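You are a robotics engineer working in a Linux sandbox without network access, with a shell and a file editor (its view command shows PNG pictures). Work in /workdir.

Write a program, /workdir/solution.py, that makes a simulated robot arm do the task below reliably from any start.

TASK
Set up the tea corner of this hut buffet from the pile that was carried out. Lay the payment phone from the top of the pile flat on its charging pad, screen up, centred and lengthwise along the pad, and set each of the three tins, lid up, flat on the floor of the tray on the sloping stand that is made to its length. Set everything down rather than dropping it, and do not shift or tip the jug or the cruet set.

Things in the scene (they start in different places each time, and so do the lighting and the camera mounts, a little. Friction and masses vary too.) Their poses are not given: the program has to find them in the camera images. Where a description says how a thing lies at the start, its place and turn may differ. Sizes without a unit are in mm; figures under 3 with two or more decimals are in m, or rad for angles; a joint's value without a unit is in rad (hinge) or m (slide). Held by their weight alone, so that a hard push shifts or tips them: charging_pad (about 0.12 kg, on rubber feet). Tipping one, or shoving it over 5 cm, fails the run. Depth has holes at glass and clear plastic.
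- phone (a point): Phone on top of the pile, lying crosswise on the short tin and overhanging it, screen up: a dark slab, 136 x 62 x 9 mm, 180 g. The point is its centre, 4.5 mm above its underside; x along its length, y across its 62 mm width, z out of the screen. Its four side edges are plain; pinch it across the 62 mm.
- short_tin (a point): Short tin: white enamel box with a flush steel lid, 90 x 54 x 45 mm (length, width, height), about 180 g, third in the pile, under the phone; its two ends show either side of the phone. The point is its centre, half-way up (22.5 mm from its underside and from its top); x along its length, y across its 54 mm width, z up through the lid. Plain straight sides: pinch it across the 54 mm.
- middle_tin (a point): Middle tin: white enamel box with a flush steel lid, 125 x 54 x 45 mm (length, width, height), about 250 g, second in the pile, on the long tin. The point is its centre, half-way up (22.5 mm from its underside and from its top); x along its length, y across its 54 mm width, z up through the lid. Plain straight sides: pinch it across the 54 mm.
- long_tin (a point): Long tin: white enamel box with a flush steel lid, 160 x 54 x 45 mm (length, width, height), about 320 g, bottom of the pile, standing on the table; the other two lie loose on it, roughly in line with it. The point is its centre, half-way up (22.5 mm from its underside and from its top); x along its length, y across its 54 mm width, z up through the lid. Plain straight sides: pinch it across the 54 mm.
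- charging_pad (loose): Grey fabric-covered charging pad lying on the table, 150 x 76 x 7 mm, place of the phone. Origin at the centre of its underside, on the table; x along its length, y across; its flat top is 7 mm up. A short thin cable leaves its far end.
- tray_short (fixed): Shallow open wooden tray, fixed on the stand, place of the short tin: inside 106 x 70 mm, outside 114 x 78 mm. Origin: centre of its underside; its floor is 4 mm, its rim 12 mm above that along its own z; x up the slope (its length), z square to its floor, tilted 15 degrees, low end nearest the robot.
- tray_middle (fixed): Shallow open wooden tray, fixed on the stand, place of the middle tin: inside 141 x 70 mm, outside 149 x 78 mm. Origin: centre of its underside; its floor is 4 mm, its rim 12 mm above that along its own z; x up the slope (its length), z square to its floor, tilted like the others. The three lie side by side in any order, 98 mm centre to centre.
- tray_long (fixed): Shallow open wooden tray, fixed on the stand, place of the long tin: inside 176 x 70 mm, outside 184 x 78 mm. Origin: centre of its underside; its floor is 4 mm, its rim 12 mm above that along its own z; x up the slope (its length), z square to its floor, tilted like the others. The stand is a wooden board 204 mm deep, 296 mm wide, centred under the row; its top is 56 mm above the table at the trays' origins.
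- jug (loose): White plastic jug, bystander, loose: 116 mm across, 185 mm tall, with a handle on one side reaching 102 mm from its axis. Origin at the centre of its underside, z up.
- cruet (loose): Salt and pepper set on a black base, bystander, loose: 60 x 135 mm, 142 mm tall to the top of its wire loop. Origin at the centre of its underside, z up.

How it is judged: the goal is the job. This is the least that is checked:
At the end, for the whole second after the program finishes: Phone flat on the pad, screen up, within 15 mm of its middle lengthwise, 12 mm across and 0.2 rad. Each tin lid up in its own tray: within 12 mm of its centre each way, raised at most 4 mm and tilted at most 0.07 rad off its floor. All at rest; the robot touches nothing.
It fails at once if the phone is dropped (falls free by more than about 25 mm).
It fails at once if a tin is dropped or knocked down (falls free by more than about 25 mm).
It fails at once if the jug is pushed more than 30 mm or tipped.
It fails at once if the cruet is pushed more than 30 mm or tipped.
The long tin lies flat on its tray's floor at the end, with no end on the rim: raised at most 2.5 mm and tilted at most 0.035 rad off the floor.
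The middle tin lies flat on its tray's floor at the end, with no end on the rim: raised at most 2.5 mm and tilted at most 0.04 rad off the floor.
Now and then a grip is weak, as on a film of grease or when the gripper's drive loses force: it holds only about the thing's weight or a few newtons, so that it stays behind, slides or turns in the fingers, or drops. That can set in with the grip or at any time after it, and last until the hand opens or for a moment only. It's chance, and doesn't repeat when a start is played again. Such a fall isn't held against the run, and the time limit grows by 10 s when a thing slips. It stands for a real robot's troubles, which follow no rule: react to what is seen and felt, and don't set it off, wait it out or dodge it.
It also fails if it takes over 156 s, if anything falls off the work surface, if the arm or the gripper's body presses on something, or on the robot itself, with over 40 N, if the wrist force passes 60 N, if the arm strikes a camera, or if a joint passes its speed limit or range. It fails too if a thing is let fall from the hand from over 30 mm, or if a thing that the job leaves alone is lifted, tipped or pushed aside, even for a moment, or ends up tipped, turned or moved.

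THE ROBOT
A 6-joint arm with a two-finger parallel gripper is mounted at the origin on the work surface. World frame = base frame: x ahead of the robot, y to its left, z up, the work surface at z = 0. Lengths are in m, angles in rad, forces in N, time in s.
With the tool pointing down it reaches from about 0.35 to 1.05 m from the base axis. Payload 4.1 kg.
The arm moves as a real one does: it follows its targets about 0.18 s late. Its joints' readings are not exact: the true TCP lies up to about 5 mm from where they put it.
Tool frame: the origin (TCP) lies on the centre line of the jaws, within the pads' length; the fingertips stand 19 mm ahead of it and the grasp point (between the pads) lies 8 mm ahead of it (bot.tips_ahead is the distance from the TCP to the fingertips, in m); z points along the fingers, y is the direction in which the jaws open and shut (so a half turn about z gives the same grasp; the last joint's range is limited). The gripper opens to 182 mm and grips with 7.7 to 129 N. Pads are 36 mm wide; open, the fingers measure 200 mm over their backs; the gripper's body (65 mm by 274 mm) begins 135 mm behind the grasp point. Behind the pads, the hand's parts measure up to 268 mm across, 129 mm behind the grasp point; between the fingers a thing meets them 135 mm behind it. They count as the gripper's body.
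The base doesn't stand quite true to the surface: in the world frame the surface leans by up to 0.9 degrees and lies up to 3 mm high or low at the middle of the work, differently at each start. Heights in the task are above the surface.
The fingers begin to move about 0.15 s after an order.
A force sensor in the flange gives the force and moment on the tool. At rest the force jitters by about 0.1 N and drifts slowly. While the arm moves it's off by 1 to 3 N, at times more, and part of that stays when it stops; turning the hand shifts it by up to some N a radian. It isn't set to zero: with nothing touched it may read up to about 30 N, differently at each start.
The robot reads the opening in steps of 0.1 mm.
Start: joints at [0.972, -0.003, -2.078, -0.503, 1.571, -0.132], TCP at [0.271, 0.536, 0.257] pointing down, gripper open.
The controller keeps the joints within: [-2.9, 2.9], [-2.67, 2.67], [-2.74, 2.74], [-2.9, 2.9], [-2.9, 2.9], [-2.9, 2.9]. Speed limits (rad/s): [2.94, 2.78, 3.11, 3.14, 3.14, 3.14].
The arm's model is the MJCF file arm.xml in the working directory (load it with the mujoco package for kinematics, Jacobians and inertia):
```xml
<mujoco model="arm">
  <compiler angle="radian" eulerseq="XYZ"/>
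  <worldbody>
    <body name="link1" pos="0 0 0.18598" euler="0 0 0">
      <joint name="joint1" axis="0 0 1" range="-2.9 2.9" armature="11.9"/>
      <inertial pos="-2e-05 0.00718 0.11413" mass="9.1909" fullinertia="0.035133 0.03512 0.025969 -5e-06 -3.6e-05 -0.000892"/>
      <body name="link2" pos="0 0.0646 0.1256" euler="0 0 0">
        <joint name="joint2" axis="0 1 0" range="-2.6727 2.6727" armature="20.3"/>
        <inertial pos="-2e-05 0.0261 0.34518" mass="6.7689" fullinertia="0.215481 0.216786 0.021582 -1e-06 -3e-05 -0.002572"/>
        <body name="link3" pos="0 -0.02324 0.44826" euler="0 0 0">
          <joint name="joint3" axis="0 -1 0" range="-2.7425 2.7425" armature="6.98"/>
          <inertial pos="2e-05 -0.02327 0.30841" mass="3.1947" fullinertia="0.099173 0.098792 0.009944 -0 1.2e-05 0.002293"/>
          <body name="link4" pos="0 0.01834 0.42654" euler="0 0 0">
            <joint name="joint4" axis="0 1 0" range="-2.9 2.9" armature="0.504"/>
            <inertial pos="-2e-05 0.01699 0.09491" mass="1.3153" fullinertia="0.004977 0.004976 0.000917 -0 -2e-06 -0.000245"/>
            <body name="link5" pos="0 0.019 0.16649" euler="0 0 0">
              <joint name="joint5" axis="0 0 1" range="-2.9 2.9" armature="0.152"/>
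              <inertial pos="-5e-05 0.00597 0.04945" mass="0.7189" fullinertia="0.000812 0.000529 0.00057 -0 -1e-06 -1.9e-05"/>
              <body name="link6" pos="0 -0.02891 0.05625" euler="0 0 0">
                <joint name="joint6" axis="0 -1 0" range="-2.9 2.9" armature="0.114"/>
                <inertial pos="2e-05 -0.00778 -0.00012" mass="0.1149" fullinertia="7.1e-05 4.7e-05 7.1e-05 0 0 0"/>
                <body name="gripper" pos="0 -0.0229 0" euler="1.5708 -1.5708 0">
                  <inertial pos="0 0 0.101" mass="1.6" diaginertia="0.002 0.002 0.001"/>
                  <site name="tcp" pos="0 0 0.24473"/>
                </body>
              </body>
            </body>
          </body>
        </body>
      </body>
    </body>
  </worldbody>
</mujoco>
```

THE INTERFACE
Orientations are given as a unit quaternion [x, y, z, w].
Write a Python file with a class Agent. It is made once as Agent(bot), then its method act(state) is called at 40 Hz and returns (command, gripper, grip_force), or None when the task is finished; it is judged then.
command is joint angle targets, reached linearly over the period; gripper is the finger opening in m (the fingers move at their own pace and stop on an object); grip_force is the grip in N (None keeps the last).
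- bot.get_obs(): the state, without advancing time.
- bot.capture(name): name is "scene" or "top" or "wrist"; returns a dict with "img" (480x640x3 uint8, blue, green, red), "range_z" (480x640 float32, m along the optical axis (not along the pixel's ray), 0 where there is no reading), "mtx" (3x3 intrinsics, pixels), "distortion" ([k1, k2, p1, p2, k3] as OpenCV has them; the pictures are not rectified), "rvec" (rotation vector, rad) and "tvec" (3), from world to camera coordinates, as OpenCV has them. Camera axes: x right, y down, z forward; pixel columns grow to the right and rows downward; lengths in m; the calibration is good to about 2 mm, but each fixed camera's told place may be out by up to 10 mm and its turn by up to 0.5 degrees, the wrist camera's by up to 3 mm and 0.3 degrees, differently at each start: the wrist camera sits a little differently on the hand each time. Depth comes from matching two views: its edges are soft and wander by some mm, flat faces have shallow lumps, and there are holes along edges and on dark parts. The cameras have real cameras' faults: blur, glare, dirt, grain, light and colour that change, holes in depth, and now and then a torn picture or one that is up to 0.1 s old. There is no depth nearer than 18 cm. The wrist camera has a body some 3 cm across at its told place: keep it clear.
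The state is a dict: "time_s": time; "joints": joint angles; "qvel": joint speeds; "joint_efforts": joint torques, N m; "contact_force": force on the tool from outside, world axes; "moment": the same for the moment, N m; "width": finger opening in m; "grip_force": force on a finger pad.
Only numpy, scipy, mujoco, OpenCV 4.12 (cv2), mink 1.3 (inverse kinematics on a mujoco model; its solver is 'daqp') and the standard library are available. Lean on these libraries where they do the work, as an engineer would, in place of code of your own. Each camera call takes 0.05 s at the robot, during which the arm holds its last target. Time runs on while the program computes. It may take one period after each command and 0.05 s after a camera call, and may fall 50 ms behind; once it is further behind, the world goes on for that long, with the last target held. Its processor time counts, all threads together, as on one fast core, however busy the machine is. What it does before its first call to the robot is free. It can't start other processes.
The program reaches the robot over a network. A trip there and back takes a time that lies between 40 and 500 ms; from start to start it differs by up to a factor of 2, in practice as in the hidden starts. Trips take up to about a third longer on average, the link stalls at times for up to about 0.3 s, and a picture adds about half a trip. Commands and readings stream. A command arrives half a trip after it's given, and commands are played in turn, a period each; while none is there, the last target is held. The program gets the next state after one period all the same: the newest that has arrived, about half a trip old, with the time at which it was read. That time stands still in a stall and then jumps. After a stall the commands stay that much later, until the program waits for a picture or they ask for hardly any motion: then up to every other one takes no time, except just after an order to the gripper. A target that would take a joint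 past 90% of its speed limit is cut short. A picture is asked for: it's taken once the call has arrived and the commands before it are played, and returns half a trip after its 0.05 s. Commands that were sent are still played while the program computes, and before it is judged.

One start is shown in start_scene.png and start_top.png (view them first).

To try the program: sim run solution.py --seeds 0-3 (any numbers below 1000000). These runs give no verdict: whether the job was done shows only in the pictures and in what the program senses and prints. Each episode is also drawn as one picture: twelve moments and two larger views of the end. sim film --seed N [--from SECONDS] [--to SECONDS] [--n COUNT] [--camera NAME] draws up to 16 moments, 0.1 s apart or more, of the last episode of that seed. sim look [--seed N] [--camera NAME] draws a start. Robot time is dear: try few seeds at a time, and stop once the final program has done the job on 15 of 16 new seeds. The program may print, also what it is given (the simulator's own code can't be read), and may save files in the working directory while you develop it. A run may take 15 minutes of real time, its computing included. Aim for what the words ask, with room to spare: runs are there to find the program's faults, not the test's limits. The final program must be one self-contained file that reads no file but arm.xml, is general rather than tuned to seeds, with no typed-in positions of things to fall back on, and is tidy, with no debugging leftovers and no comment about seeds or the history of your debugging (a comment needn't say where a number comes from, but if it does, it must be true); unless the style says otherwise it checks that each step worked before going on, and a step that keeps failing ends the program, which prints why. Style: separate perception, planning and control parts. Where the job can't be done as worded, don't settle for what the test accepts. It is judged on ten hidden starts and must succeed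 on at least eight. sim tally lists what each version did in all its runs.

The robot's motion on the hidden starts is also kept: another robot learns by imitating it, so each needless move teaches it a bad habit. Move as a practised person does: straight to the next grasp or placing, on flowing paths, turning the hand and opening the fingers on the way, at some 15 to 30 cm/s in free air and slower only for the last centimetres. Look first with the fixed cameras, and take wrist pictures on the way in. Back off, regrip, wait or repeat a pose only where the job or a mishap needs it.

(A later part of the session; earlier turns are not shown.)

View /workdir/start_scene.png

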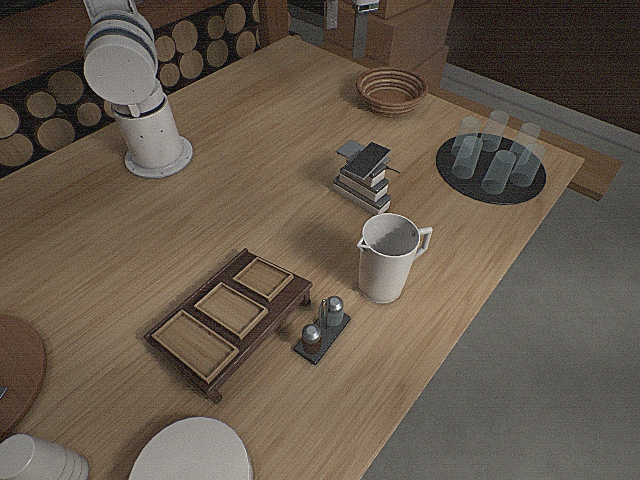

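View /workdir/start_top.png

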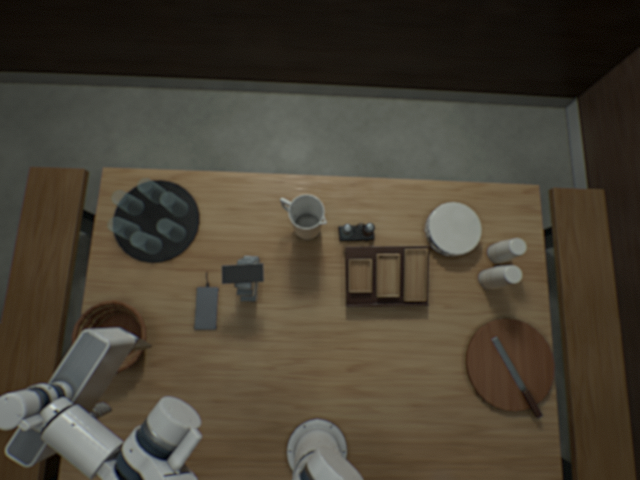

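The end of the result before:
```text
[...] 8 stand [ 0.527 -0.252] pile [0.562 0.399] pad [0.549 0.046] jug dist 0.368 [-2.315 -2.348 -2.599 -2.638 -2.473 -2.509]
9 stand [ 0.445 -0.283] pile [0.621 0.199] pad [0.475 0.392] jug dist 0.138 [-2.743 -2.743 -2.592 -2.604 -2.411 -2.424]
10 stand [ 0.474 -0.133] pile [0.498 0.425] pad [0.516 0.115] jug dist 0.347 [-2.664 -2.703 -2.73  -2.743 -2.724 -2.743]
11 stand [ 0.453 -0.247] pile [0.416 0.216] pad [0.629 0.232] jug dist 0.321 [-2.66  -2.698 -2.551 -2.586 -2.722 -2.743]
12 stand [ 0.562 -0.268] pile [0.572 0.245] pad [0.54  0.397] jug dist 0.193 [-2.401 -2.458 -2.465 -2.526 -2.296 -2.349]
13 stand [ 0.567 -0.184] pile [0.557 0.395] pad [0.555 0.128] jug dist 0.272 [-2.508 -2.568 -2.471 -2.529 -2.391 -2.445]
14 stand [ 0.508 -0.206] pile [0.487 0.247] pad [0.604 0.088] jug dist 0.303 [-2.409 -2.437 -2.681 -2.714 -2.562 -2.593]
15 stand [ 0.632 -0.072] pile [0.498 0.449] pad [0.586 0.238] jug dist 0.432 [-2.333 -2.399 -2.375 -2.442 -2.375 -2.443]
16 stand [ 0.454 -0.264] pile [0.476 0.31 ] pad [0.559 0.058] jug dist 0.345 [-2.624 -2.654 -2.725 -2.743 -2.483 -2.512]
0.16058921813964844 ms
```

```bash
cd /workdir; python - <<'E'
s=open('solution.py').read()
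def rep(a,b):
    global s
    assert s.count(a)==1,a
    s=s.replace(a,b)
def between(a,b,new):
    global s
    i=s.index(a); j=s.index(b,i); old=s[i:j]; s=s[:i]+new+s[j:]; return old
rep("from dataclasses import dataclass","from dataclasses import dataclass, field")
rep("CRUET_HEIGHT, JUG_HEIGHT = 0.142, 0.185","JUG_HEIGHT = 0.185")
rep("\n\nclass Failure(","UP = np.array([0.0, 0.0, 1.0])\n\n\nclass Failure(")
rep("ATTEMPTS = 5\nUP = np.array([0.0, 0.0, 1.0])\n","ATTEMPTS = 6\n")
between("@dataclass(eq=False)","@dataclass\nclass Scene",'''@dataclass(eq=False)
class Thing:
    """A phone or tin as it lies: z of its pose is out of its upper face, x along that face."""
    name: str
    size: tuple
    pose: np.ndarray  # of its centre
    lid: np.ndarray = field(default_factory=UP.copy)  # which way its lid or screen faces
    sheen: float = None  # how light its lid looked at the first sight with the wrist camera
    placed: bool = False

    @property
    def is_phone(self):
        return self.name == "phone"

    @property
    def upright(self):
        return self.lid @ self.pose[:3, 2] > 0.5


''')
rep('''        if thing.is_phone:
            return self.pad @ shift(z=(PAD[2] + thing.size[2]) / 2)
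        slot = self.order.index(thing.name) - 1
        return self.stand @ shift(0, slot * TRAY_PITCH, TRAY_FLOOR + thing.size[2] / 2)
''','''        height = SIZES[thing.name][2]
        if thing.is_phone:
            return self.pad @ shift(z=(PAD[2] + height) / 2)
        slot = self.order.index(thing.name) - 1
        return self.stand @ shift(0, slot * TRAY_PITCH, TRAY_FLOOR + height / 2)

    def misplacement(self, thing):
        """What is wrong with how a thing lies in its place; None if nothing."""
        error = inverse(self.goal(thing)) @ thing.pose
        x, y, z = error[:3, 3]
        yaw = (angles(error)[0] + np.pi / 2) % np.pi - np.pi / 2
        if abs(x) > 0.0105 or abs(y) > 0.0085 or abs(yaw) > 0.13:
            return f"it lies {1000 * np.hypot(x, y):.0f} mm and {abs(yaw):.2f} rad off its place"
        if abs(z) > 0.0035 or tilt(error) > 0.033:
            return f"it lies raised by {1000 * z:.1f} mm and tilted by {tilt(error):.2f} rad"
        return None
''')
between("def find_strays(","# ======================================================================================\n# Planning",'''def sheen(view, pose, size, table):
    """How much lighter a box's upper face is than the table, on a log scale."""
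    face = view.colours(pose @ shift(z=size[2] / 2), Grid(size[0] / 2 - 0.008, size[1] / 2 - 0.008, 0.003))
    below = shift(*(pose - table)[:2, 3]) @ table
    around = Grid(0.12, 0.12, 0.008)
    wood = view.colours(below, around)[np.abs(view.relief(below, around)) < 0.004]
    return np.log((np.median(face) + 1) / (np.median(wood.mean(axis=1)) + 1)) if len(wood) else 0.0


def lid_side(view, pose, size):
    """On a tin's side the seam under the lid is a dark line: returns its side (+-y) and darkness."""
    grid = Grid(size[0] / 2 - 0.006, size[1] / 2 - 0.004, 0.001)
    profile = np.median(view.colours(pose @ shift(z=size[2] / 2), grid).mean(axis=2), axis=1)
    return np.sign(grid.y[profile.argmin(), 0]), 1 - profile.min() / (profile.max() + 1)


def stray_faces(view, scene, thing):
    """Pose, length and width of the flat tops of whatever the scene does not explain."""
    points = view.cloud(3)
    local = transform(inverse(scene.table), points)
    points = points[(local[:, 2] > 0.005) & (local[:, 2] < JUG_HEIGHT)
                    & (np.abs(local[:, :2]) < np.add(WORK_HALF, 0.1)).all(axis=1)]
    for pose, size in scene.boxes(skip=thing):
        points = points[box_distance(transform(inverse(pose), points), size) > 0.005]
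    points = points[cKDTree(scene.clutter).query(points, distance_upper_bound=0.012)[0] > 0.012]
    if not len(points):
        return
    cells = ((points[:, :2] - points[:, :2].min(axis=0)) / 0.008).astype(int)
    mask = np.zeros(cells.max(axis=0) + 1, np.uint8)
    mask[tuple(cells.T)] = 1
    mask = cv2.morphologyEx(mask, cv2.MORPH_OPEN, np.ones((2, 2)))
    _, labels, stats, _ = cv2.connectedComponentsWithStats(mask)
    for label in 1 + np.argsort(-stats[1:, cv2.CC_STAT_AREA])[:5]:
        blob = points[labels[tuple(cells.T)] == label]
        for _ in range(2):  # the second plane of a blob may be a thing that touches another
            if len(blob) < 30:
                break
            centre = shift(*np.median(blob, axis=0))
            fit = fit_plane(blob - centre[:3, 3], 0.003, max_slope=1.2)
            if fit is None:
                break
            face = centre @ fit[0]
            flat = transform(inverse(face), blob[fit[1]])[:, :2].astype(np.float32)
            middle, sides, degrees = cv2.minAreaRect(flat)
            yaw = np.radians(degrees) + np.pi / 2 * (sides[0] < sides[1])
            if min(sides) > 0.025:
                yield face @ shift(*middle) @ turn(yaw), max(sides), min(sides)
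            blob = blob[~fit[1]]


def find_stray(view, scene, thing):
    """Size as it lies, pose and lid direction of a thing that has gone astray; None if not seen."""
    length, width, height = SIZES[thing.name]
    lies = [(length, width, height)]
    if not thing.is_phone:
        lies += [(length, height, width), (width, height, length)]
    options = []
    for (face, long_side, _), size in itertools.product(stray_faces(view, scene, thing), lies):
        if not 0.45 * size[0] < long_side < size[0] + 0.025:
            continue
        found = fit_box(view, face @ shift(z=-size[2] / 2), size, reach=0.04, swing=0.45)
        if found is None or (inverse(scene.table) @ found[0])[2, 3] < size[2] / 2 - 0.012:
            continue
        pose, score = found
        if size == lies[0]:
            enamel = not thing.is_phone and sheen(view, pose, size, scene.table) > (thing.sheen or 0) + 0.35
            options.append((score, size, pose, pose[:3, 2] * (-1 if enamel else 1)))
        else:
            side, darkness = lid_side(view, pose, size)
            options.append((score + (0.1 if darkness > 0.45 else -0.2), size, pose, pose[:3, 1] * side))
    best = max(options, key=lambda option: option[0], default=None)
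    return best[1:] if best and best[0] > 0.4 else None


''')
rep('''def find_box(view, guess, size, reach=0.03, swing=0.3, gate=0.018, level_below=0.035, step=0.004):
    """A box's pose from the depth of its top face, near a guess; None if it is not there.
''','''def fit_box(view, guess, size, reach=0.03, swing=0.3, gate=0.018, level_below=0.035, step=0.004):
    """A box's pose from the depth of its top face near a guess, and a score; None if it is not there.
''')
between("    passes = ((outline","def tray_cover",'''    passes = ((outline_template(size, cell, band), reach, swing, gate),
              (edge_template(size, cell), 0.006, min(swing, 0.075), 0.006))
    score = None
    for template, reach, swing, gate in passes:
        points = view.surface(face, within).reshape(-1, 3)
        fit = fit_plane(points[np.abs(points[:, 2]) < gate], 0.002, level_below=level_below)
        if fit is None:
            return None
        face = face @ fit[0]
        half = size[0] / 2 + band + reach
        evidence = face_evidence(view.relief(face, Grid(half, half, cell)), step)
        yaws = np.linspace(-swing, swing, max(7, round(swing / 0.03)) | 1) if swing else [0.0]
        found = match(evidence, template, cell, reach, yaws)
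        if score is None:
            if found.score < 0.2 or found.agreement < 0.85:
                return None
            score = found.score
        face = face @ found.offset
    return face @ shift(z=-size[2] / 2), score


def find_box(view, guess, size, **bounds):
    found = fit_box(view, guess, size, **bounds)
    return found and found[0]


''')
between("class Kinematics:","class FrictionFeedforward","")
rep("@dataclass\nclass Hand:",'''class Kinematics:
    def __init__(self, tips_ahead):
        model = mujoco.MjModel.from_xml_path("arm.xml")
        self.configuration = mink.Configuration(model)
        self.task = mink.FrameTask("tcp", "site", position_cost=1.0, orientation_cost=0.5)
        self.limits = [mink.ConfigurationLimit(model)]
        self.tcp_to_hand = shift(z=tips_ahead) @ turn(roll=np.pi)

    def forward(self, joints):
        self.configuration.update(np.asarray(joints, float))
        return self.configuration.get_transform_frame_to_world("tcp", "site").as_matrix() @ self.tcp_to_hand

    def gravity(self, joints):
        model, data = self.configuration.model, self.configuration.data
        self.configuration.update(np.asarray(joints, float))
        mujoco.mj_comVel(model, data)
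        torque = np.zeros(model.nv)
        mujoco.mj_rne(model, data, 0, torque)
        return torque

    def solve(self, pose, joints, steps=2):
        """Joint angles for a pose, starting from nearby ones; None if it is out of reach."""
        self.configuration.update(joints)
        self.task.set_target(mink.SE3.from_matrix(pose @ inverse(self.tcp_to_hand)))
        for _ in range(steps):
            velocity = mink.solve_ik(self.configuration, [self.task], 1.0, "daqp", 1e-6, limits=self.limits)
            self.configuration.integrate_inplace(velocity, 1.0)
        missed = np.linalg.norm(self.task.compute_error(self.configuration)) > 0.01
        return None if missed else self.configuration.q.copy()

    def reaches(self, poses, fold=2.7):
        """Whether the arm takes all the poses with its elbow folded at most so far and its wrist high."""
        for pose in poses:
            azimuth, yaw = np.arctan2(pose[1, 3], pose[0, 3]), angles(pose)[0]
            joints = self.solve(pose, np.array([azimuth, 0, -2.1, -0.5, 1.57, azimuth - yaw]), steps=5)
            if (joints is None or joints[2] < -fold or abs(joints[5]) > 2.8 or abs(yaw) > 2.9
                    or self.configuration.data.body("link4").xpos[2] < 0.19):
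                return False
        return True


@dataclass
class Hand:''')
rep("MAX_YAW = 2.5        # of the hand from the arm's plane, within the last joint's range\n","EASY_FOLD = 2.62     # of the elbow at grasps and placings, which leaves room to come and go\n")
rep('''        boxes.append((shift(z=0.21), (0.065, 0.274, 0.14)))            # body
''','''        boxes.append((shift(z=0.21), (0.065, 0.274, 0.14)))              # body
        boxes.append((shift(z=0.32), (0.12, 0.12, 0.14)))                # wrist
''')
between("def route(","def schedule(",'''def opening_for(width):
    return width + 2 * JAW_GAP


def grip_depth(thing):
    """How far below its top the fingertips reach: clear of the lid under the phone, and of a tray's rim."""
    return thing.size[2] - 0.001 if thing.is_phone else 0.027


def first_good(options, good):
    """The first of (merit, item) options with good merit, else the best; its item."""
    tried = []
    for merit, item in options:
        tried.append((merit, item))
        if merit >= good:
            break
    return max(tried, key=lambda option: option[0])[1]


class Planner:
    """Chooses grasps, viewpoints and routes that are within reach and clear of obstacle points."""

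    def __init__(self, kinematics):
        self.reaches = kinematics.reaches

    def route(self, start, lift, goal, hand, obstacles):
        """Rises straight by the vector `lift`, then takes the first of ever wider arcs that is clear."""
        clear = shift(*lift) @ start
        a, b = clear[:3, 3], goal[:3, 3]
        if np.any(lift):
            a = a + lift / np.linalg.norm(lift) * min(0.045, 0.25 * np.linalg.norm(b - a))
        inward = -np.r_[(a + b)[:2], 0] / np.linalg.norm((a + b)[:2])
        at_start, at_goal = hand.clearance([clear, goal], obstacles)

        def arc(rise, bulge):
            detour = inward * bulge + UP * rise
            path = curve(clear, [a, a + 0.15 * (b - a) + detour, a + 0.7 * (b - a) + detour], goal)
            poses = as_poses(path[6::7])
            wanted = np.minimum(at_start + 0.2 * np.linalg.norm((poses - clear)[:, :3, 3], axis=1),
                                at_goal + 0.2 * np.linalg.norm((poses - goal)[:, :3, 3], axis=1))
            spare = (hand.clearance(poses, obstacles) - np.minimum(wanted - 0.002, MARGIN)).min()
            return spare - (not self.reaches(poses[2::3], fold=2.73)), path

        arcs = ((0, 0), (0.04, 0), (0, 0.07), (0, -0.06), (0.08, 0), (0.05, 0.08), (0.13, 0),
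                (0.03, 0.16), (0.1, -0.1), (0.2, 0), (0.15, 0.14), (0.3, 0))
        return np.vstack([line(start, clear), first_good(itertools.starmap(arc, arcs), 0)])

    def viewpoint(self, target, up, height, back, hand, obstacles):
        """A pose above and a little behind a target, from which the way down is clear."""
        ahead = np.cross(target[:3, 1], up)

        def option(rise, share):
            pose = shift(*(up * (height + rise) - ahead * back * share)) @ target
            way = as_poses(descent(pose, target, up, 0.04)[:150:25])
            return hand.clearance(way, obstacles).min() - (not self.reaches([pose])), pose

        places = ((0, 1), (0.025, 1), (0, 0.5), (0.05, 0.7), (0, 0), (0.08, 0.5), (0.11, 0))
        wanted = min(MARGIN, hand.clearance([shift(*up * 0.04) @ target], obstacles)[0] - 0.002)
        return first_good(itertools.starmap(option, places), wanted)

    def front_first(self, thing, hand_pose, goal):
        """A thing's pose with that one of its alike ends in front which needs the least turning."""
        def cost(pose):
            yaw = angles(pose)[0]
            return (abs(yaw - angles(hand_pose)[0]) + 1.2 * abs(yaw - angles(goal)[0])
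                    + 10 * (abs(yaw) > 2.3))
        return min((thing.pose, thing.pose @ turn(np.pi)), key=cost)

    def grasp(self, thing, goal, obstacles):
        """The hand's pose on a thing: square over its centre, or leaning if reach or room needs it."""
        hand = Hand(opening_for(thing.size[1]))
        ends = [(pose, obstacles[transform(inverse(pose), obstacles)[:, 2] > thing.size[2] / 2 + 0.01])
                for pose in (thing.pose, goal)]
        wanted = 0.009 if thing.is_phone else 0.016

        def option(lean):
            tips = thing.size[2] / 2 - grip_depth(thing) + 0.018 * abs(np.sin(lean))
            grasp = shift(z=tips) @ turn(pitch=lean)
            room = min(hand.clearance([pose @ grasp], higher)[0] for pose, higher in ends)
            poses = [pose @ grasp for pose, _ in ends]
            strain = 0 if self.reaches(poses, EASY_FOLD) else 0.005 if self.reaches(poses) else 1
            return min(room, wanted) - strain, grasp

        leans = (0, 0.1, -0.1) if thing.is_phone else (0, 0.13, -0.13, 0.26, -0.26, 0.4, -0.4)
        return first_good(map(option, leans), wanted)

    def hold_within_reach(self, held, planned, goal):
        """The hold to set a thing down by: as seen, unless it has turned too far to be matched."""
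        seen, meant = angles(held)[1], angles(planned)[1]
        for pitch in np.linspace(seen, meant, 5):
            hold = shift(*held[:3, 3]) @ turn(pitch=pitch)
            if abs(pitch) < 0.7 and self.reaches([goal @ inverse(hold)]):
                break
        return hold

    def free_spots(self, thing, table, obstacles):
        """Poses on bare table within easy reach, x pointing away from the base, the nearest first."""
        occupied = cKDTree(obstacles[:, :2])
        spots = []
        for radius, azimuth in itertools.product((0.44, 0.5, 0.56), np.arange(-0.7, 0.71, 0.1)):
            x, y = radius * np.cos(azimuth), radius * np.sin(azimuth)
            if occupied.query([x, y])[0] > max(thing.size) / 2 + 0.03:
                spots.append(table @ shift(*(np.array([x, y]) - table[:2, 3])) @ turn(azimuth))
        return sorted(spots, key=lambda spot: np.linalg.norm((spot - thing.pose)[:2, 3]))

    def righting(self, thing, table, obstacles):
        """Grasp, width gripped and resting pose of the next move that rights a fallen tin.

        That is a quarter roll, gripped by the ends with the hand leaning over the lid at first
        and over the other side at last; or, without room for it, a plain move to a free spot.
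        """
        spots = self.free_spots(thing, table, obstacles)
        side = thing.lid @ thing.pose[:3, 1]
        hand = Hand(opening_for(thing.size[0]))

        def fits(pose):
            poses = [pose, shift(z=0.07) @ pose]
            return hand.clearance(poses, obstacles).min() > 0.008 and self.reaches(poses)

        def roll(lean, sign, facing):
            return turn(roll=-sign * lean) @ turn(facing * np.pi / 2) @ shift(z=-0.002)

        for lean, sign in itertools.product(np.radians([45, 35, 55, 25, 65]),
                                            [np.sign(side)] if abs(side) > 0.5 else [1, -1]):
            for grasp in (roll(lean, sign, facing) for facing in (1, -1)):
                if not fits(thing.pose @ grasp):
                    continue
                for spot, yaw in itertools.product(spots[:8], (0, np.pi, np.pi / 2, -np.pi / 2)):
                    rest = spot @ turn(yaw) @ shift(z=thing.size[1] / 2) @ turn(roll=sign * np.pi / 2)
                    turning = abs(angles(rest @ grasp)[0] - angles(thing.pose @ grasp)[0])
                    if turning < 1.7 and fits(rest @ grasp):
                        return grasp, thing.size[0], rest
        for spot in spots:
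            rest = spot @ shift(z=thing.size[2] / 2)
            if any(all(fits(rest @ roll(np.pi / 4, sign, facing)) for sign in (1, -1)) for facing in (1, -1)):
                return self.grasp(thing, rest, obstacles), thing.size[1], rest
        raise Failure(f"there is no room to right the {thing.name}")


''')
rep('''            self.joints, self.target = self.kinematics.solve(pose, self.joints), pose
''','''            joints = self.kinematics.solve(pose, self.joints)
            if joints is None:
                raise Failure("a pose is out of the arm's reach")
            self.joints, self.target = joints, pose
''')
rep('''    def __init__(self, bot):
        self.bot = bot
        self.kinematics = Kinematics(bot.tips_ahead)''','''    def __init__(self, bot, kinematics):
        self.bot, self.kinematics = bot, kinematics''')
rep('''    def follow(self, path):
        """Plays a path through free air; brakes if the load is lost and backs off from a bump."""
''','''    def follow(self, path, opening=None):
        """Plays a path through free air; brakes if the load is lost and backs off from a bump.

        The fingers go to `opening` once the hand is clear of where it started.
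        """
''')
rep('''        for index, pose in enumerate(poses):
            yield self.command(pose)
            if self.lost_hold():
                yield from self.brake(poses[index:])
                raise Lost("it slipped from the fingers")
            force''','''        for index, pose in enumerate(poses):
            if opening and index == min(20, len(poses) - 1):
                self.opening = opening
            yield self.command(pose)
            if self.lost_hold():
                yield from self.brake(poses[index:])
                raise Lost("it slipped from the fingers")
            force''')
s=s[:s.index("class Task:")]+'''class Task:
    def __init__(self, arm, planner):
        self.arm, self.planner = arm, planner
        self.scene = None
        self.registered = False  # whether the scene has been tied to the wrist camera yet
        self.exit = np.zeros(3)  # the straight rise that frees the fingers or their load

    def run(self):
        try:
            yield from self.look_around()
            while waiting := [thing for thing in self.scene.things if not thing.placed]:
                yield from self.put_away(waiting[0])
            print("Done: the phone is on its pad and the tins are in their trays.")
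            yield from self.withdraw()
        except (Failure, Mishap) as failure:
            print(f"Giving up: {failure}.")

    def look_around(self):
        for _ in range(ATTEMPTS):
            try:
                self.scene = survey(self.arm.capture("scene"), self.arm.capture("top"))
                return
            except Mishap as mishap:
                reason = mishap
                yield from self.arm.wait(4)
        raise Failure(reason)

    def put_away(self, thing):
        """Brings one thing to its place, starting afresh after a mishap."""
        lost, grasp = False, None
        for _ in range(ATTEMPTS):
            try:
                if lost:
                    yield from self.search(thing)
                if not thing.upright:
                    yield from self.right(thing)
                if self.arm.held_width is None:
                    grasp = yield from self.pick(thing)
                if grasp is not None:
                    yield from self.place(thing, grasp)
                thing.placed = True
                return
            except Mishap as mishap:
                print(f"{thing.name}: {mishap}")
                reason, lost = mishap, isinstance(mishap, Lost)
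                if lost:
                    yield from self.arm.release(opening_for(self.arm.held_width or thing.size[1]))
        raise Failure(f"{thing.name}: {reason}")

    def travel(self, goal, hand, obstacles):
        path = self.planner.route(self.arm.target, self.exit, goal, hand, obstacles)
        self.exit = np.zeros(3)
        yield from self.arm.follow(path, None if hand.load else hand.opening)
        yield from self.arm.wait(SETTLE_TICKS)

    def observe(self, measure):
        """Takes wrist pictures until one gives a measurement; None if none does."""
        for _ in range(3):
            view = self.arm.capture("wrist")
            if self.arm.lost_hold():
                raise Lost("it slipped from the fingers")
            result = measure(view)
            if result is not None:
                return result
            yield from self.arm.wait(2)
        return None

    def pick(self, thing):
        """Grips a thing and returns the hand's pose on it; None if it already lies in its place."""
        scene, planner = self.scene, self.planner
        hand, obstacles = Hand(opening_for(thing.size[1])), scene.obstacles(skip=thing)
        thing.pose = planner.front_first(thing, self.arm.target, scene.goal(thing))
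        grasp = planner.grasp(thing, scene.goal(thing), obstacles)
        above = planner.viewpoint(thing.pose @ grasp, thing.pose[:3, 2], grip_depth(thing) + 0.065, 0.025,
                                  hand, obstacles)
        yield from self.travel(above, hand, scene.obstacles())
        if (yield from self.observe(lambda view: self.locate(view, thing))) is None:
            raise Lost("it is not where it was expected")
        if scene.misplacement(thing) is None:
            return None
        grasp = planner.grasp(thing, scene.goal(thing), scene.obstacles(skip=thing))
        yield from self.take(thing, grasp, thing.size[1])
        return grasp

    def take(self, thing, grasp, width):
        """Comes down on a thing from above it and grips it."""
        up = thing.pose[:3, 2]
        depth = thing.size[2] / 2 - grasp[2, 3] + 0.018 * abs(grasp[2, 0])
        self.exit = up * (depth + 0.008)
        path = descent(self.arm.target, thing.pose @ grasp, up, depth + 0.01)
        # The phone is so thin that the fingertips go by the feel of what it lies on.
        height = yield from self.arm.lower(path, up, until_touch=thing.is_phone)
        if height is not None and height > (0.0045 if thing.is_phone else 0.012):
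            raise Mishap("a finger came down on something")
        yield from self.arm.grip(width)

    def locate(self, view, thing):
        """Measures a thing that lies free. The first time, ties the whole scene to the wrist camera."""
        scene = self.scene
        pose = find_box(view, thing.pose, thing.size, swing=0.45)
        if pose is not None and not self.registered:
            table = find_table(view, scene.table)
            scene.move(table @ inverse(scene.table))
            scene.move(table @ shift(*(inverse(table) @ (pose - thing.pose))[:2, 3]) @ inverse(table))
            self.registered = True
            pose = find_box(view, thing.pose, thing.size, swing=0.45)
        if pose is None:
            return None
        if thing.sheen is None:
            thing.sheen = sheen(view, pose, thing.size, scene.table)
            for lower in scene.things[scene.things.index(thing) + 1:]:  # roughly in line with it
                if np.linalg.norm((lower.pose - thing.pose)[:2, 3]) < 0.02:
                    lower.pose = pose @ inverse(thing.pose) @ lower.pose
        thing.pose = pose
        return pose

    def place(self, thing, grasp):
        """Carries a held thing to its place, sets it down and checks how it lies."""
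        arm, scene, planner = self.arm, self.scene, self.planner
        planned, obstacles = inverse(grasp), scene.obstacles(skip=thing)
        hand = Hand(thing.size[1], (planned, thing.size))
        goal = scene.goal(thing)
        height, back = (0.085, 0.05) if thing.is_phone else (0.065, 0.02)
        yield from self.travel(planner.viewpoint(goal @ grasp, goal[:3, 2], height, back, hand, obstacles),
                               hand, obstacles)

        held = yield from self.observe(lambda view: self.sight_goal(view, thing, planned))
        if held is None:
            print(f"{thing.name}: no clear picture, setting it down by feel")
        goal = scene.goal(thing)
        held = planner.hold_within_reach(planned if held is None else held, planned, goal)
        yield from self.set_down(thing, goal, held, thing.size[1])

        pose = yield from self.observe(
            lambda view: find_box(view, goal, thing.size, reach=0.02, swing=0.15, level_below=0.0))
        if pose is None:
            raise Lost("it is not seen in its place")
        thing.pose = pose
        if fault := scene.misplacement(thing):
            raise Mishap(fault)

    def set_down(self, thing, rest, held, width, up=None):
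        """Lowers a held thing until it is felt to rest, and lets go."""
        up = rest[:3, 2] if up is None else up
        self.exit = up * (grip_depth(thing) + 0.008)
        yield from self.arm.lower(descent(self.arm.target, rest @ inverse(held), up, 0.022), up,
                                  until_touch=True)
        thing.pose = rest
        # Fingertips that touch the pad would drag it if they opened wide.
        yield from self.arm.release(width + 0.007 if thing.is_phone else opening_for(width))

    def sight_goal(self, view, thing, held):
        """Measures the place of a held thing, and returns how the thing lies in the hand."""
        scene, hand = self.scene, self.arm.pose
        if thing.is_phone:
            pad = find_box(view, scene.pad, PAD, reach=0.025, swing=0.2, gate=0.004, level_below=1.0,
                           step=0.0035)
            if pad is None:
                return None
            scene.pad = pad
        else:
            stand = find_stand(view, scene.stand, scene.order)
            if stand is not None:
                scene.stand = stand
            elif not any(tin.placed for tin in scene.things[1:]):
                return None
        pose = find_box(view, hand @ held, thing.size, swing=0.0, gate=0.035)
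        if pose is None:
            return None
        local = inverse(hand) @ pose
        return shift(*local[:3, 3]) @ turn(pitch=angles(local)[1])  # the pads rule out yaw and roll

    def search(self, thing):
        """Finds a lost thing from above where it was last felt, or else with the fixed cameras."""
        arm, scene = self.arm, self.scene
        spot, yaw = arm.target[:2, 3].copy(), angles(arm.target)[0]
        if self.exit @ UP < 0.02:
            self.exit = UP * 0.02
        for attempt in range(4):
            distance = np.linalg.norm(spot)
            above = shift(*spot * np.clip(distance, 0.45, 0.85) / distance, 0.24) @ turn(yaw) @ shift(-0.03)
            yield from self.travel(above, Hand(opening_for(thing.size[1])), scene.obstacles(skip=thing))
            view = arm.capture("wrist")
            if found := find_stray(view, scene, thing):
                thing.size, thing.pose, thing.lid = found
                self.doubt_neighbours(view, thing)
                return
            side = arm.capture("scene")
            side.pose = scene.side_camera
            if found := find_stray(side, scene, thing):
                spot = found[1][:2, 3]
                yaw = np.arctan2(spot[1], spot[0])
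            else:  # the next of a ring of viewpoints, which also moves the hand out of the side view
                spot = spot + 0.14 * np.array([(-1, 0), (1, 1), (0, -2), (0, 0)][attempt])
                yaw = np.arctan2(spot[1], spot[0])
        raise Failure(f"the {thing.name} is not to be found")

    def doubt_neighbours(self, view, fallen):
        """Marks for a second look what a falling thing may have knocked out of place."""
        for thing in self.scene.things:
            near = min(np.linalg.norm((thing.pose - other)[:2, 3]) for other in (fallen.pose, self.arm.target))
            if thing.placed and near < 0.16:
                pose = find_box(view, thing.pose, thing.size)
                if pose is not None:
                    thing.pose = pose
                thing.placed = pose is not None and self.scene.misplacement(thing) is None

    def right(self, thing):
        """Turns a fallen tin lid up, by way of the bare table."""
        scene = self.scene
        for _ in range(4):
            print(f"{thing.name}: it lies on its {'lid' if thing.size == SIZES[thing.name] else 'side'}")
            obstacles = scene.obstacles(skip=thing)
            thing.pose = self.planner.front_first(thing, self.arm.target, self.arm.target)
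            grasp, width, rest = self.planner.righting(thing, scene.table, obstacles)
            above = shift(*thing.pose[:3, 2] * (thing.size[2] / 2 + 0.045)) @ thing.pose @ grasp
            yield from self.travel(above, Hand(opening_for(width)), scene.obstacles())
            yield from self.take(thing, grasp, width)
            held = inverse(grasp)
            yield from self.travel(shift(z=0.06) @ rest @ grasp, Hand(width, (held, thing.size)), obstacles)
            yield from self.set_down(thing, shift(z=0.002) @ rest, held, width, up=UP)
            self.exit = UP * 0.05
            yield from self.search(thing)
            if thing.upright:
                return
        raise Failure(f"the {thing.name} will not stand lid up")

    def withdraw(self):
        yield from self.arm.follow(line(self.arm.target, shift(*self.exit + 0.04 * UP) @ self.arm.target))
        yield from self.arm.wait(SETTLE_TICKS)


class Agent:
    def __init__(self, bot):
        kinematics = Kinematics(bot.tips_ahead)
        self.arm = Arm(bot, kinematics)
        self.task = Task(self.arm, Planner(kinematics))
        self.commands = self.task.run()

    def act(self, state):
        self.arm.sense(state)
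        return next(self.commands, None)
'''
rep("loose = self.held_width + 0.004","loose = min(opening - 0.003, (self.held_width or 1.0) + 0.004)")
rep("    table: np.ndarray\n","    table: np.ndarray\n    side_camera: np.ndarray  # the scene camera's corrected pose\n")
rep("        self.clutter = transform(correction, self.clutter)","        self.side_camera = correction @ self.side_camera\n        self.clutter = transform(correction, self.clutter)")
rep("return Scene(things, pad, stand, order, clutter, table)","return Scene(things, pad, stand, order, clutter, table, side.pose)")
open('solution.py','w').write(s)
s=open('dbg_tail.py').read()
i=s.index('_cg=');j=s.index('class B')
s=s[:i]+'''_cg=Planner.grasp
def cg(s,t,*a):
    r=_cg(s,t,*a)
    if tilt(r)>.01: print(now(),'lean',t.name,round(angles(r)[1],2))
    return r
Planner.grasp=cg
_fs=find_stray
def find_stray(v,sc,t):
    r=_fs(v,sc,t)
    print(now(),'stray',len(LOG['shots'])-1,r and (r[0],as_row(r[1]),r[2].round(1),'sheen',round(sheen(v,r[1],r[0],sc.table),2),t.sheen and round(t.sheen,2),np.round(lid_side(v,r[1],r[0]),2)))
    if r: LOG['fits'].append((len(LOG['shots'])-1,'find_box',r[1],r[0],{},r[1],''))
    return r
'''+s[j:]
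open('dbg_tail.py','w').write(s)
E
bash go.sh 8-11 drop.py
```

```text
seed 8: ran (66.48 s, 0.36 s of it while the program computed)
  peaks (forces smoothed over 0.04 s; joint_speed as a share of its limit): {'wrist_N': 13.46, 'joint_speed': 0.36}
    4.69 DROP phone [0.5466 0.4056 0.1599]
    phone: it slipped from the fingers
    6.76 stray 3 ((0.136, 0.062, 0.009), array([ 0.5493,  0.4065,  0.1372,  2.8033, -0.0081,  0.0159]), array([0., 0., 1.]), 'sheen', np.float32(-0.77), np.float32(-0.72), array([-1.  ,  0.06], dtype=float32))
    19.13 DROP short tin [0.5471 0.3559 0.169 ]
    short tin: it slipped from the fingers
    22.07 stray 8 ((0.09, 0.054, 0.045), array([ 0.6357,  0.2238,  0.0189,  0.2699,  0.0101, -0.0054]), array([0., 0., 1.]), 'sheen', np.float32(0.2), np.float32(0.06), array([1.  , 0.15], dtype=float32))
    30.65 lean middle tin 0.13
    34.68 lean middle tin 0.13
    38.01 DROP middle tin [0.4893 0.0534 0.1386]
    middle tin: it slipped from the fingers
    40.8 stray 13 ((0.125, 0.054, 0.045), array([ 0.4756, -0.0269,  0.0237,  0.1593,  0.0138,  0.1386]), array([ 0. , -0.1,  1. ]), 'sheen', np.float32(0.24), np.float32(0.01), array([-1.  ,  0.07], dtype=float32))
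    40.8 lean middle tin 0.4
    42.47 lean middle tin 0.4
    53.38 DROP long tin [0.525  0.2143 0.1541]
    long tin: it slipped from the fingers
    55.92 stray 18 ((0.16, 0.054, 0.045), array([0.5102, 0.189 , 0.0195, 1.0852, 0.0094, 0.0154]), array([0., 0., 1.]), 'sheen', np.float32(0.07), np.float32(0.06), array([-1.  ,  0.05], dtype=float32))
    Done: the phone is on its pad and the tins are in their trays.
seed 9: ran (81.04 s, 0.5 s of it while the program computed)
  peaks (forces smoothed over 0.04 s; joint_speed as a share of its limit): {'wrist_N': 41.21, 'joint_speed': 0.46}
    6.49 DROP phone [0.479  0.3452 0.119 ]
    phone: it slipped from the fingers
    9.4 stray 3 ((0.136, 0.062, 0.009), array([ 0.4705,  0.3475,  0.0095,  3.0978,  0.0043, -0.1707]), array([-0. , -0.2,  1. ]), 'sheen', np.float32(-0.63), np.float32(-0.61), array([1.  , 0.13], dtype=float32))
    16.54 lean short tin 0.26
    18.85 lean short tin 0.26
    21.25 DROP short tin [0.5824 0.1256 0.1756]
    short tin: it slipped from the fingers
    24.15 stray 8 ((0.09, 0.054, 0.045), array([0.5691, 0.0655, 0.0197, 1.9102, 0.0005, 0.0166]), array([0., 0., 1.]), 'sheen', np.float32(0.03), np.float32(0.24), array([-1.  ,  0.21], dtype=float32))
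    24.15 lean short tin 0.26
    26.24 lean short tin 0.26
    38.74 DROP middle tin [ 0.4666 -0.1355  0.1616]
    middle tin: it slipped from the fingers
    41.92 stray 13 None
    42.06 stray 14 ((0.125, 0.054, 0.045), array([ 0.4441,  0.082 ,  0.0218,  2.9706,  0.0025, -0.0575]), array([-0. , -0.1,  1. ]), 'sheen', np.float32(-0.16), np.float32(0.21), array([1.  , 0.39], dtype=float32))
    44.47 stray 15 ((0.125, 0.054, 0.045), array([ 0.4448,  0.0806,  0.0212,  2.9839, -0.0097,  0.0079]), array([0., 0., 1.]), 'sheen', np.float32(0.0), np.float32(0.21), array([1.  , 0.06], dtype=float32))
    58.58 DROP long tin [ 0.5177 -0.0799  0.1707]
    long tin: it slipped from the fingers
    61.81 stray 20 ((0.16, 0.054, 0.045), array([ 0.5078, -0.0425,  0.0213,  3.1122, -0.0101, -0.0004]), array([ 0., -0.,  1.]), 'sheen', np.float32(0.31), np.float32(0.06), array([-1.,  1.], dtype=float32))
    long tin: it lies raised by -5.8 mm and tilted by 0.08 rad
    76.67 lean short tin 0.26
    Done: the phone is on its pad and the tins are in their trays.
seed 10: ran (66.0 s, 0.3 s of it while the program computed)
  peaks (forces smoothed over 0.04 s; joint_speed as a share of its limit): {'wrist_N': 46.75, 'joint_speed': 0.42}
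    5.02 DROP phone [0.473  0.3081 0.1629]
    phone: it slipped from the fingers
    7.97 stray 3 ((0.136, 0.062, 0.009), array([0.4785, 0.2835, 0.0056, 1.2841, 0.0031, 0.0194]), array([ 0., -0.,  1.]), 'sheen', np.float32(-0.71), np.float32(-0.76), array([-1.  ,  0.06], dtype=float32))
    15.46 lean short tin 0.13
    17.9 lean short tin 0.13
    19.82 DROP short tin [0.4858 0.4282 0.1418]
    short tin: it slipped from the fingers
    22.4 stray 8 ((0.09, 0.054, 0.045), array([0.4874, 0.4408, 0.1143, 0.5118, 0.0109, 0.0173]), array([ 0., -0.,  1.]), 'sheen', np.float32(-0.03), np.float32(0.04), array([1.  , 0.15], dtype=float32))
    22.4 lean short tin 0.13
    23.98 lean short tin 0.13
    31.29 lean middle tin 0.26
    35.1 lean middle tin 0.26
    37.8 DROP middle tin [0.4644 0.2545 0.1451]
    middle tin: it slipped from the fingers
    40.44 stray 13 ((0.125, 0.054, 0.045), array([0.4659, 0.2182, 0.0231, 0.1199, 0.0161, 0.0077]), array([ 0., -0.,  1.]), 'sheen', np.float32(0.11), np.float32(-0.02), array([1.  , 0.07], dtype=float32))
    40.44 lean middle tin 0.26
    42.2 lean middle tin 0.26
    47.57 lean long tin 0.26
    50.58 lean long tin 0.26
    52.93 DROP long tin [0.4787 0.3526 0.1199]
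    long tin: it slipped from the fingers
    55.58 stray 18 ((0.16, 0.054, 0.045), array([0.4789, 0.3127, 0.0235, 0.2162, 0.0136, 0.0152]), array([ 0., -0.,  1.]), 'sheen', np.float32(0.05), np.float32(-0.01), array([1.  , 0.08], dtype=float32))
    55.58 lean long tin 0.26
    57.35 lean long tin 0.26
    Done: the phone is on its pad and the tins are in their trays.
seed 11: ran (46.73 s, 0.67 s of it while the program computed)
  peaks (forces smoothed over 0.04 s; joint_speed as a share of its limit): {'wrist_N': 24.11, 'joint_speed': 0.51}
    5.06 DROP phone [0.4185 0.2272 0.1598]
    phone: it slipped from the fingers
    7.67 stray 3 None
    7.8 stray 4 None
    9.67 stray 5 ((0.136, 0.062, 0.009), array([0.4214, 0.2216, 0.1298, 2.3502, 0.0127, 0.0127]), array([0., 0., 1.]), 'sheen', np.float32(-0.78), np.float32(-0.78), array([1.  , 0.07], dtype=float32))
    17.26 lean short tin 0.13
    19.63 lean short tin 0.13
    22.11 DROP short tin [0.4103 0.1259 0.1667]
    short tin: it slipped from the fingers
    24.78 stray 10 ((0.09, 0.054, 0.045), array([0.4195, 0.0897, 0.0127, 0.4906, 0.006 , 0.0055]), array([ 0., -0.,  1.]), 'sheen', np.float32(0.11), np.float32(0.02), array([1.  , 0.05], dtype=float32))
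    24.78 lean short tin 0.13
    26.58 lean short tin 0.13
    38.7 DROP middle tin [ 0.4032 -0.1344  0.1556]
    middle tin: it slipped from the fingers
    41.61 stray 15 None
    41.74 stray 16 ((0.125, 0.054, 0.045), array([ 0.2782, -0.1246,  0.0157,  0.5026, -0.0158,  0.0171]), array([-0., -0.,  1.]), 'sheen', np.float32(-0.2), np.float32(0.1), array([-1. ,  0.2], dtype=float32))
    43.29 stray 17 None
    43.43 stray 18 ((0.125, 0.054, 0.045), array([ 0.2786, -0.1235,  0.0157,  0.5014,  0.0126,  0.0186]), array([ 0., -0.,  1.]), 'sheen', np.float32(-0.19), np.float32(0.1), array([-1.  ,  0.17], dtype=float32))
    44.12 stray 19 None
    44.26 stray 20 ((0.125, 0.054, 0.045), array([ 0.2796, -0.1228,  0.0151,  0.513 ,  0.0036,  0.0139]), array([ 0., -0.,  1.]), 'sheen', np.float32(-0.19), np.float32(0.1), array([-1.  ,  0.17], dtype=float32))
    45.03 stray 21 None
    45.17 stray 22 ((0.125, 0.054, 0.045), array([ 0.2813, -0.1219,  0.0158,  0.4969,  0.0023, -0.0083]), array([-0.,  0.,  1.]), 'sheen', np.float32(-0.19), np.float32(0.1), array([-1.  ,  0.16], dtype=float32))
    Giving up: the middle tin is not to be found.
seed 8 drawn, picture: /workdir/pics/film_31_8.png
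seed 9 drawn, picture: /workdir/pics/film_31_9.png
seed 10 drawn, picture: /workdir/pics/film_31_10.png
seed 11 drawn, picture: /workdir/pics/film_31_11.png
4 run
```

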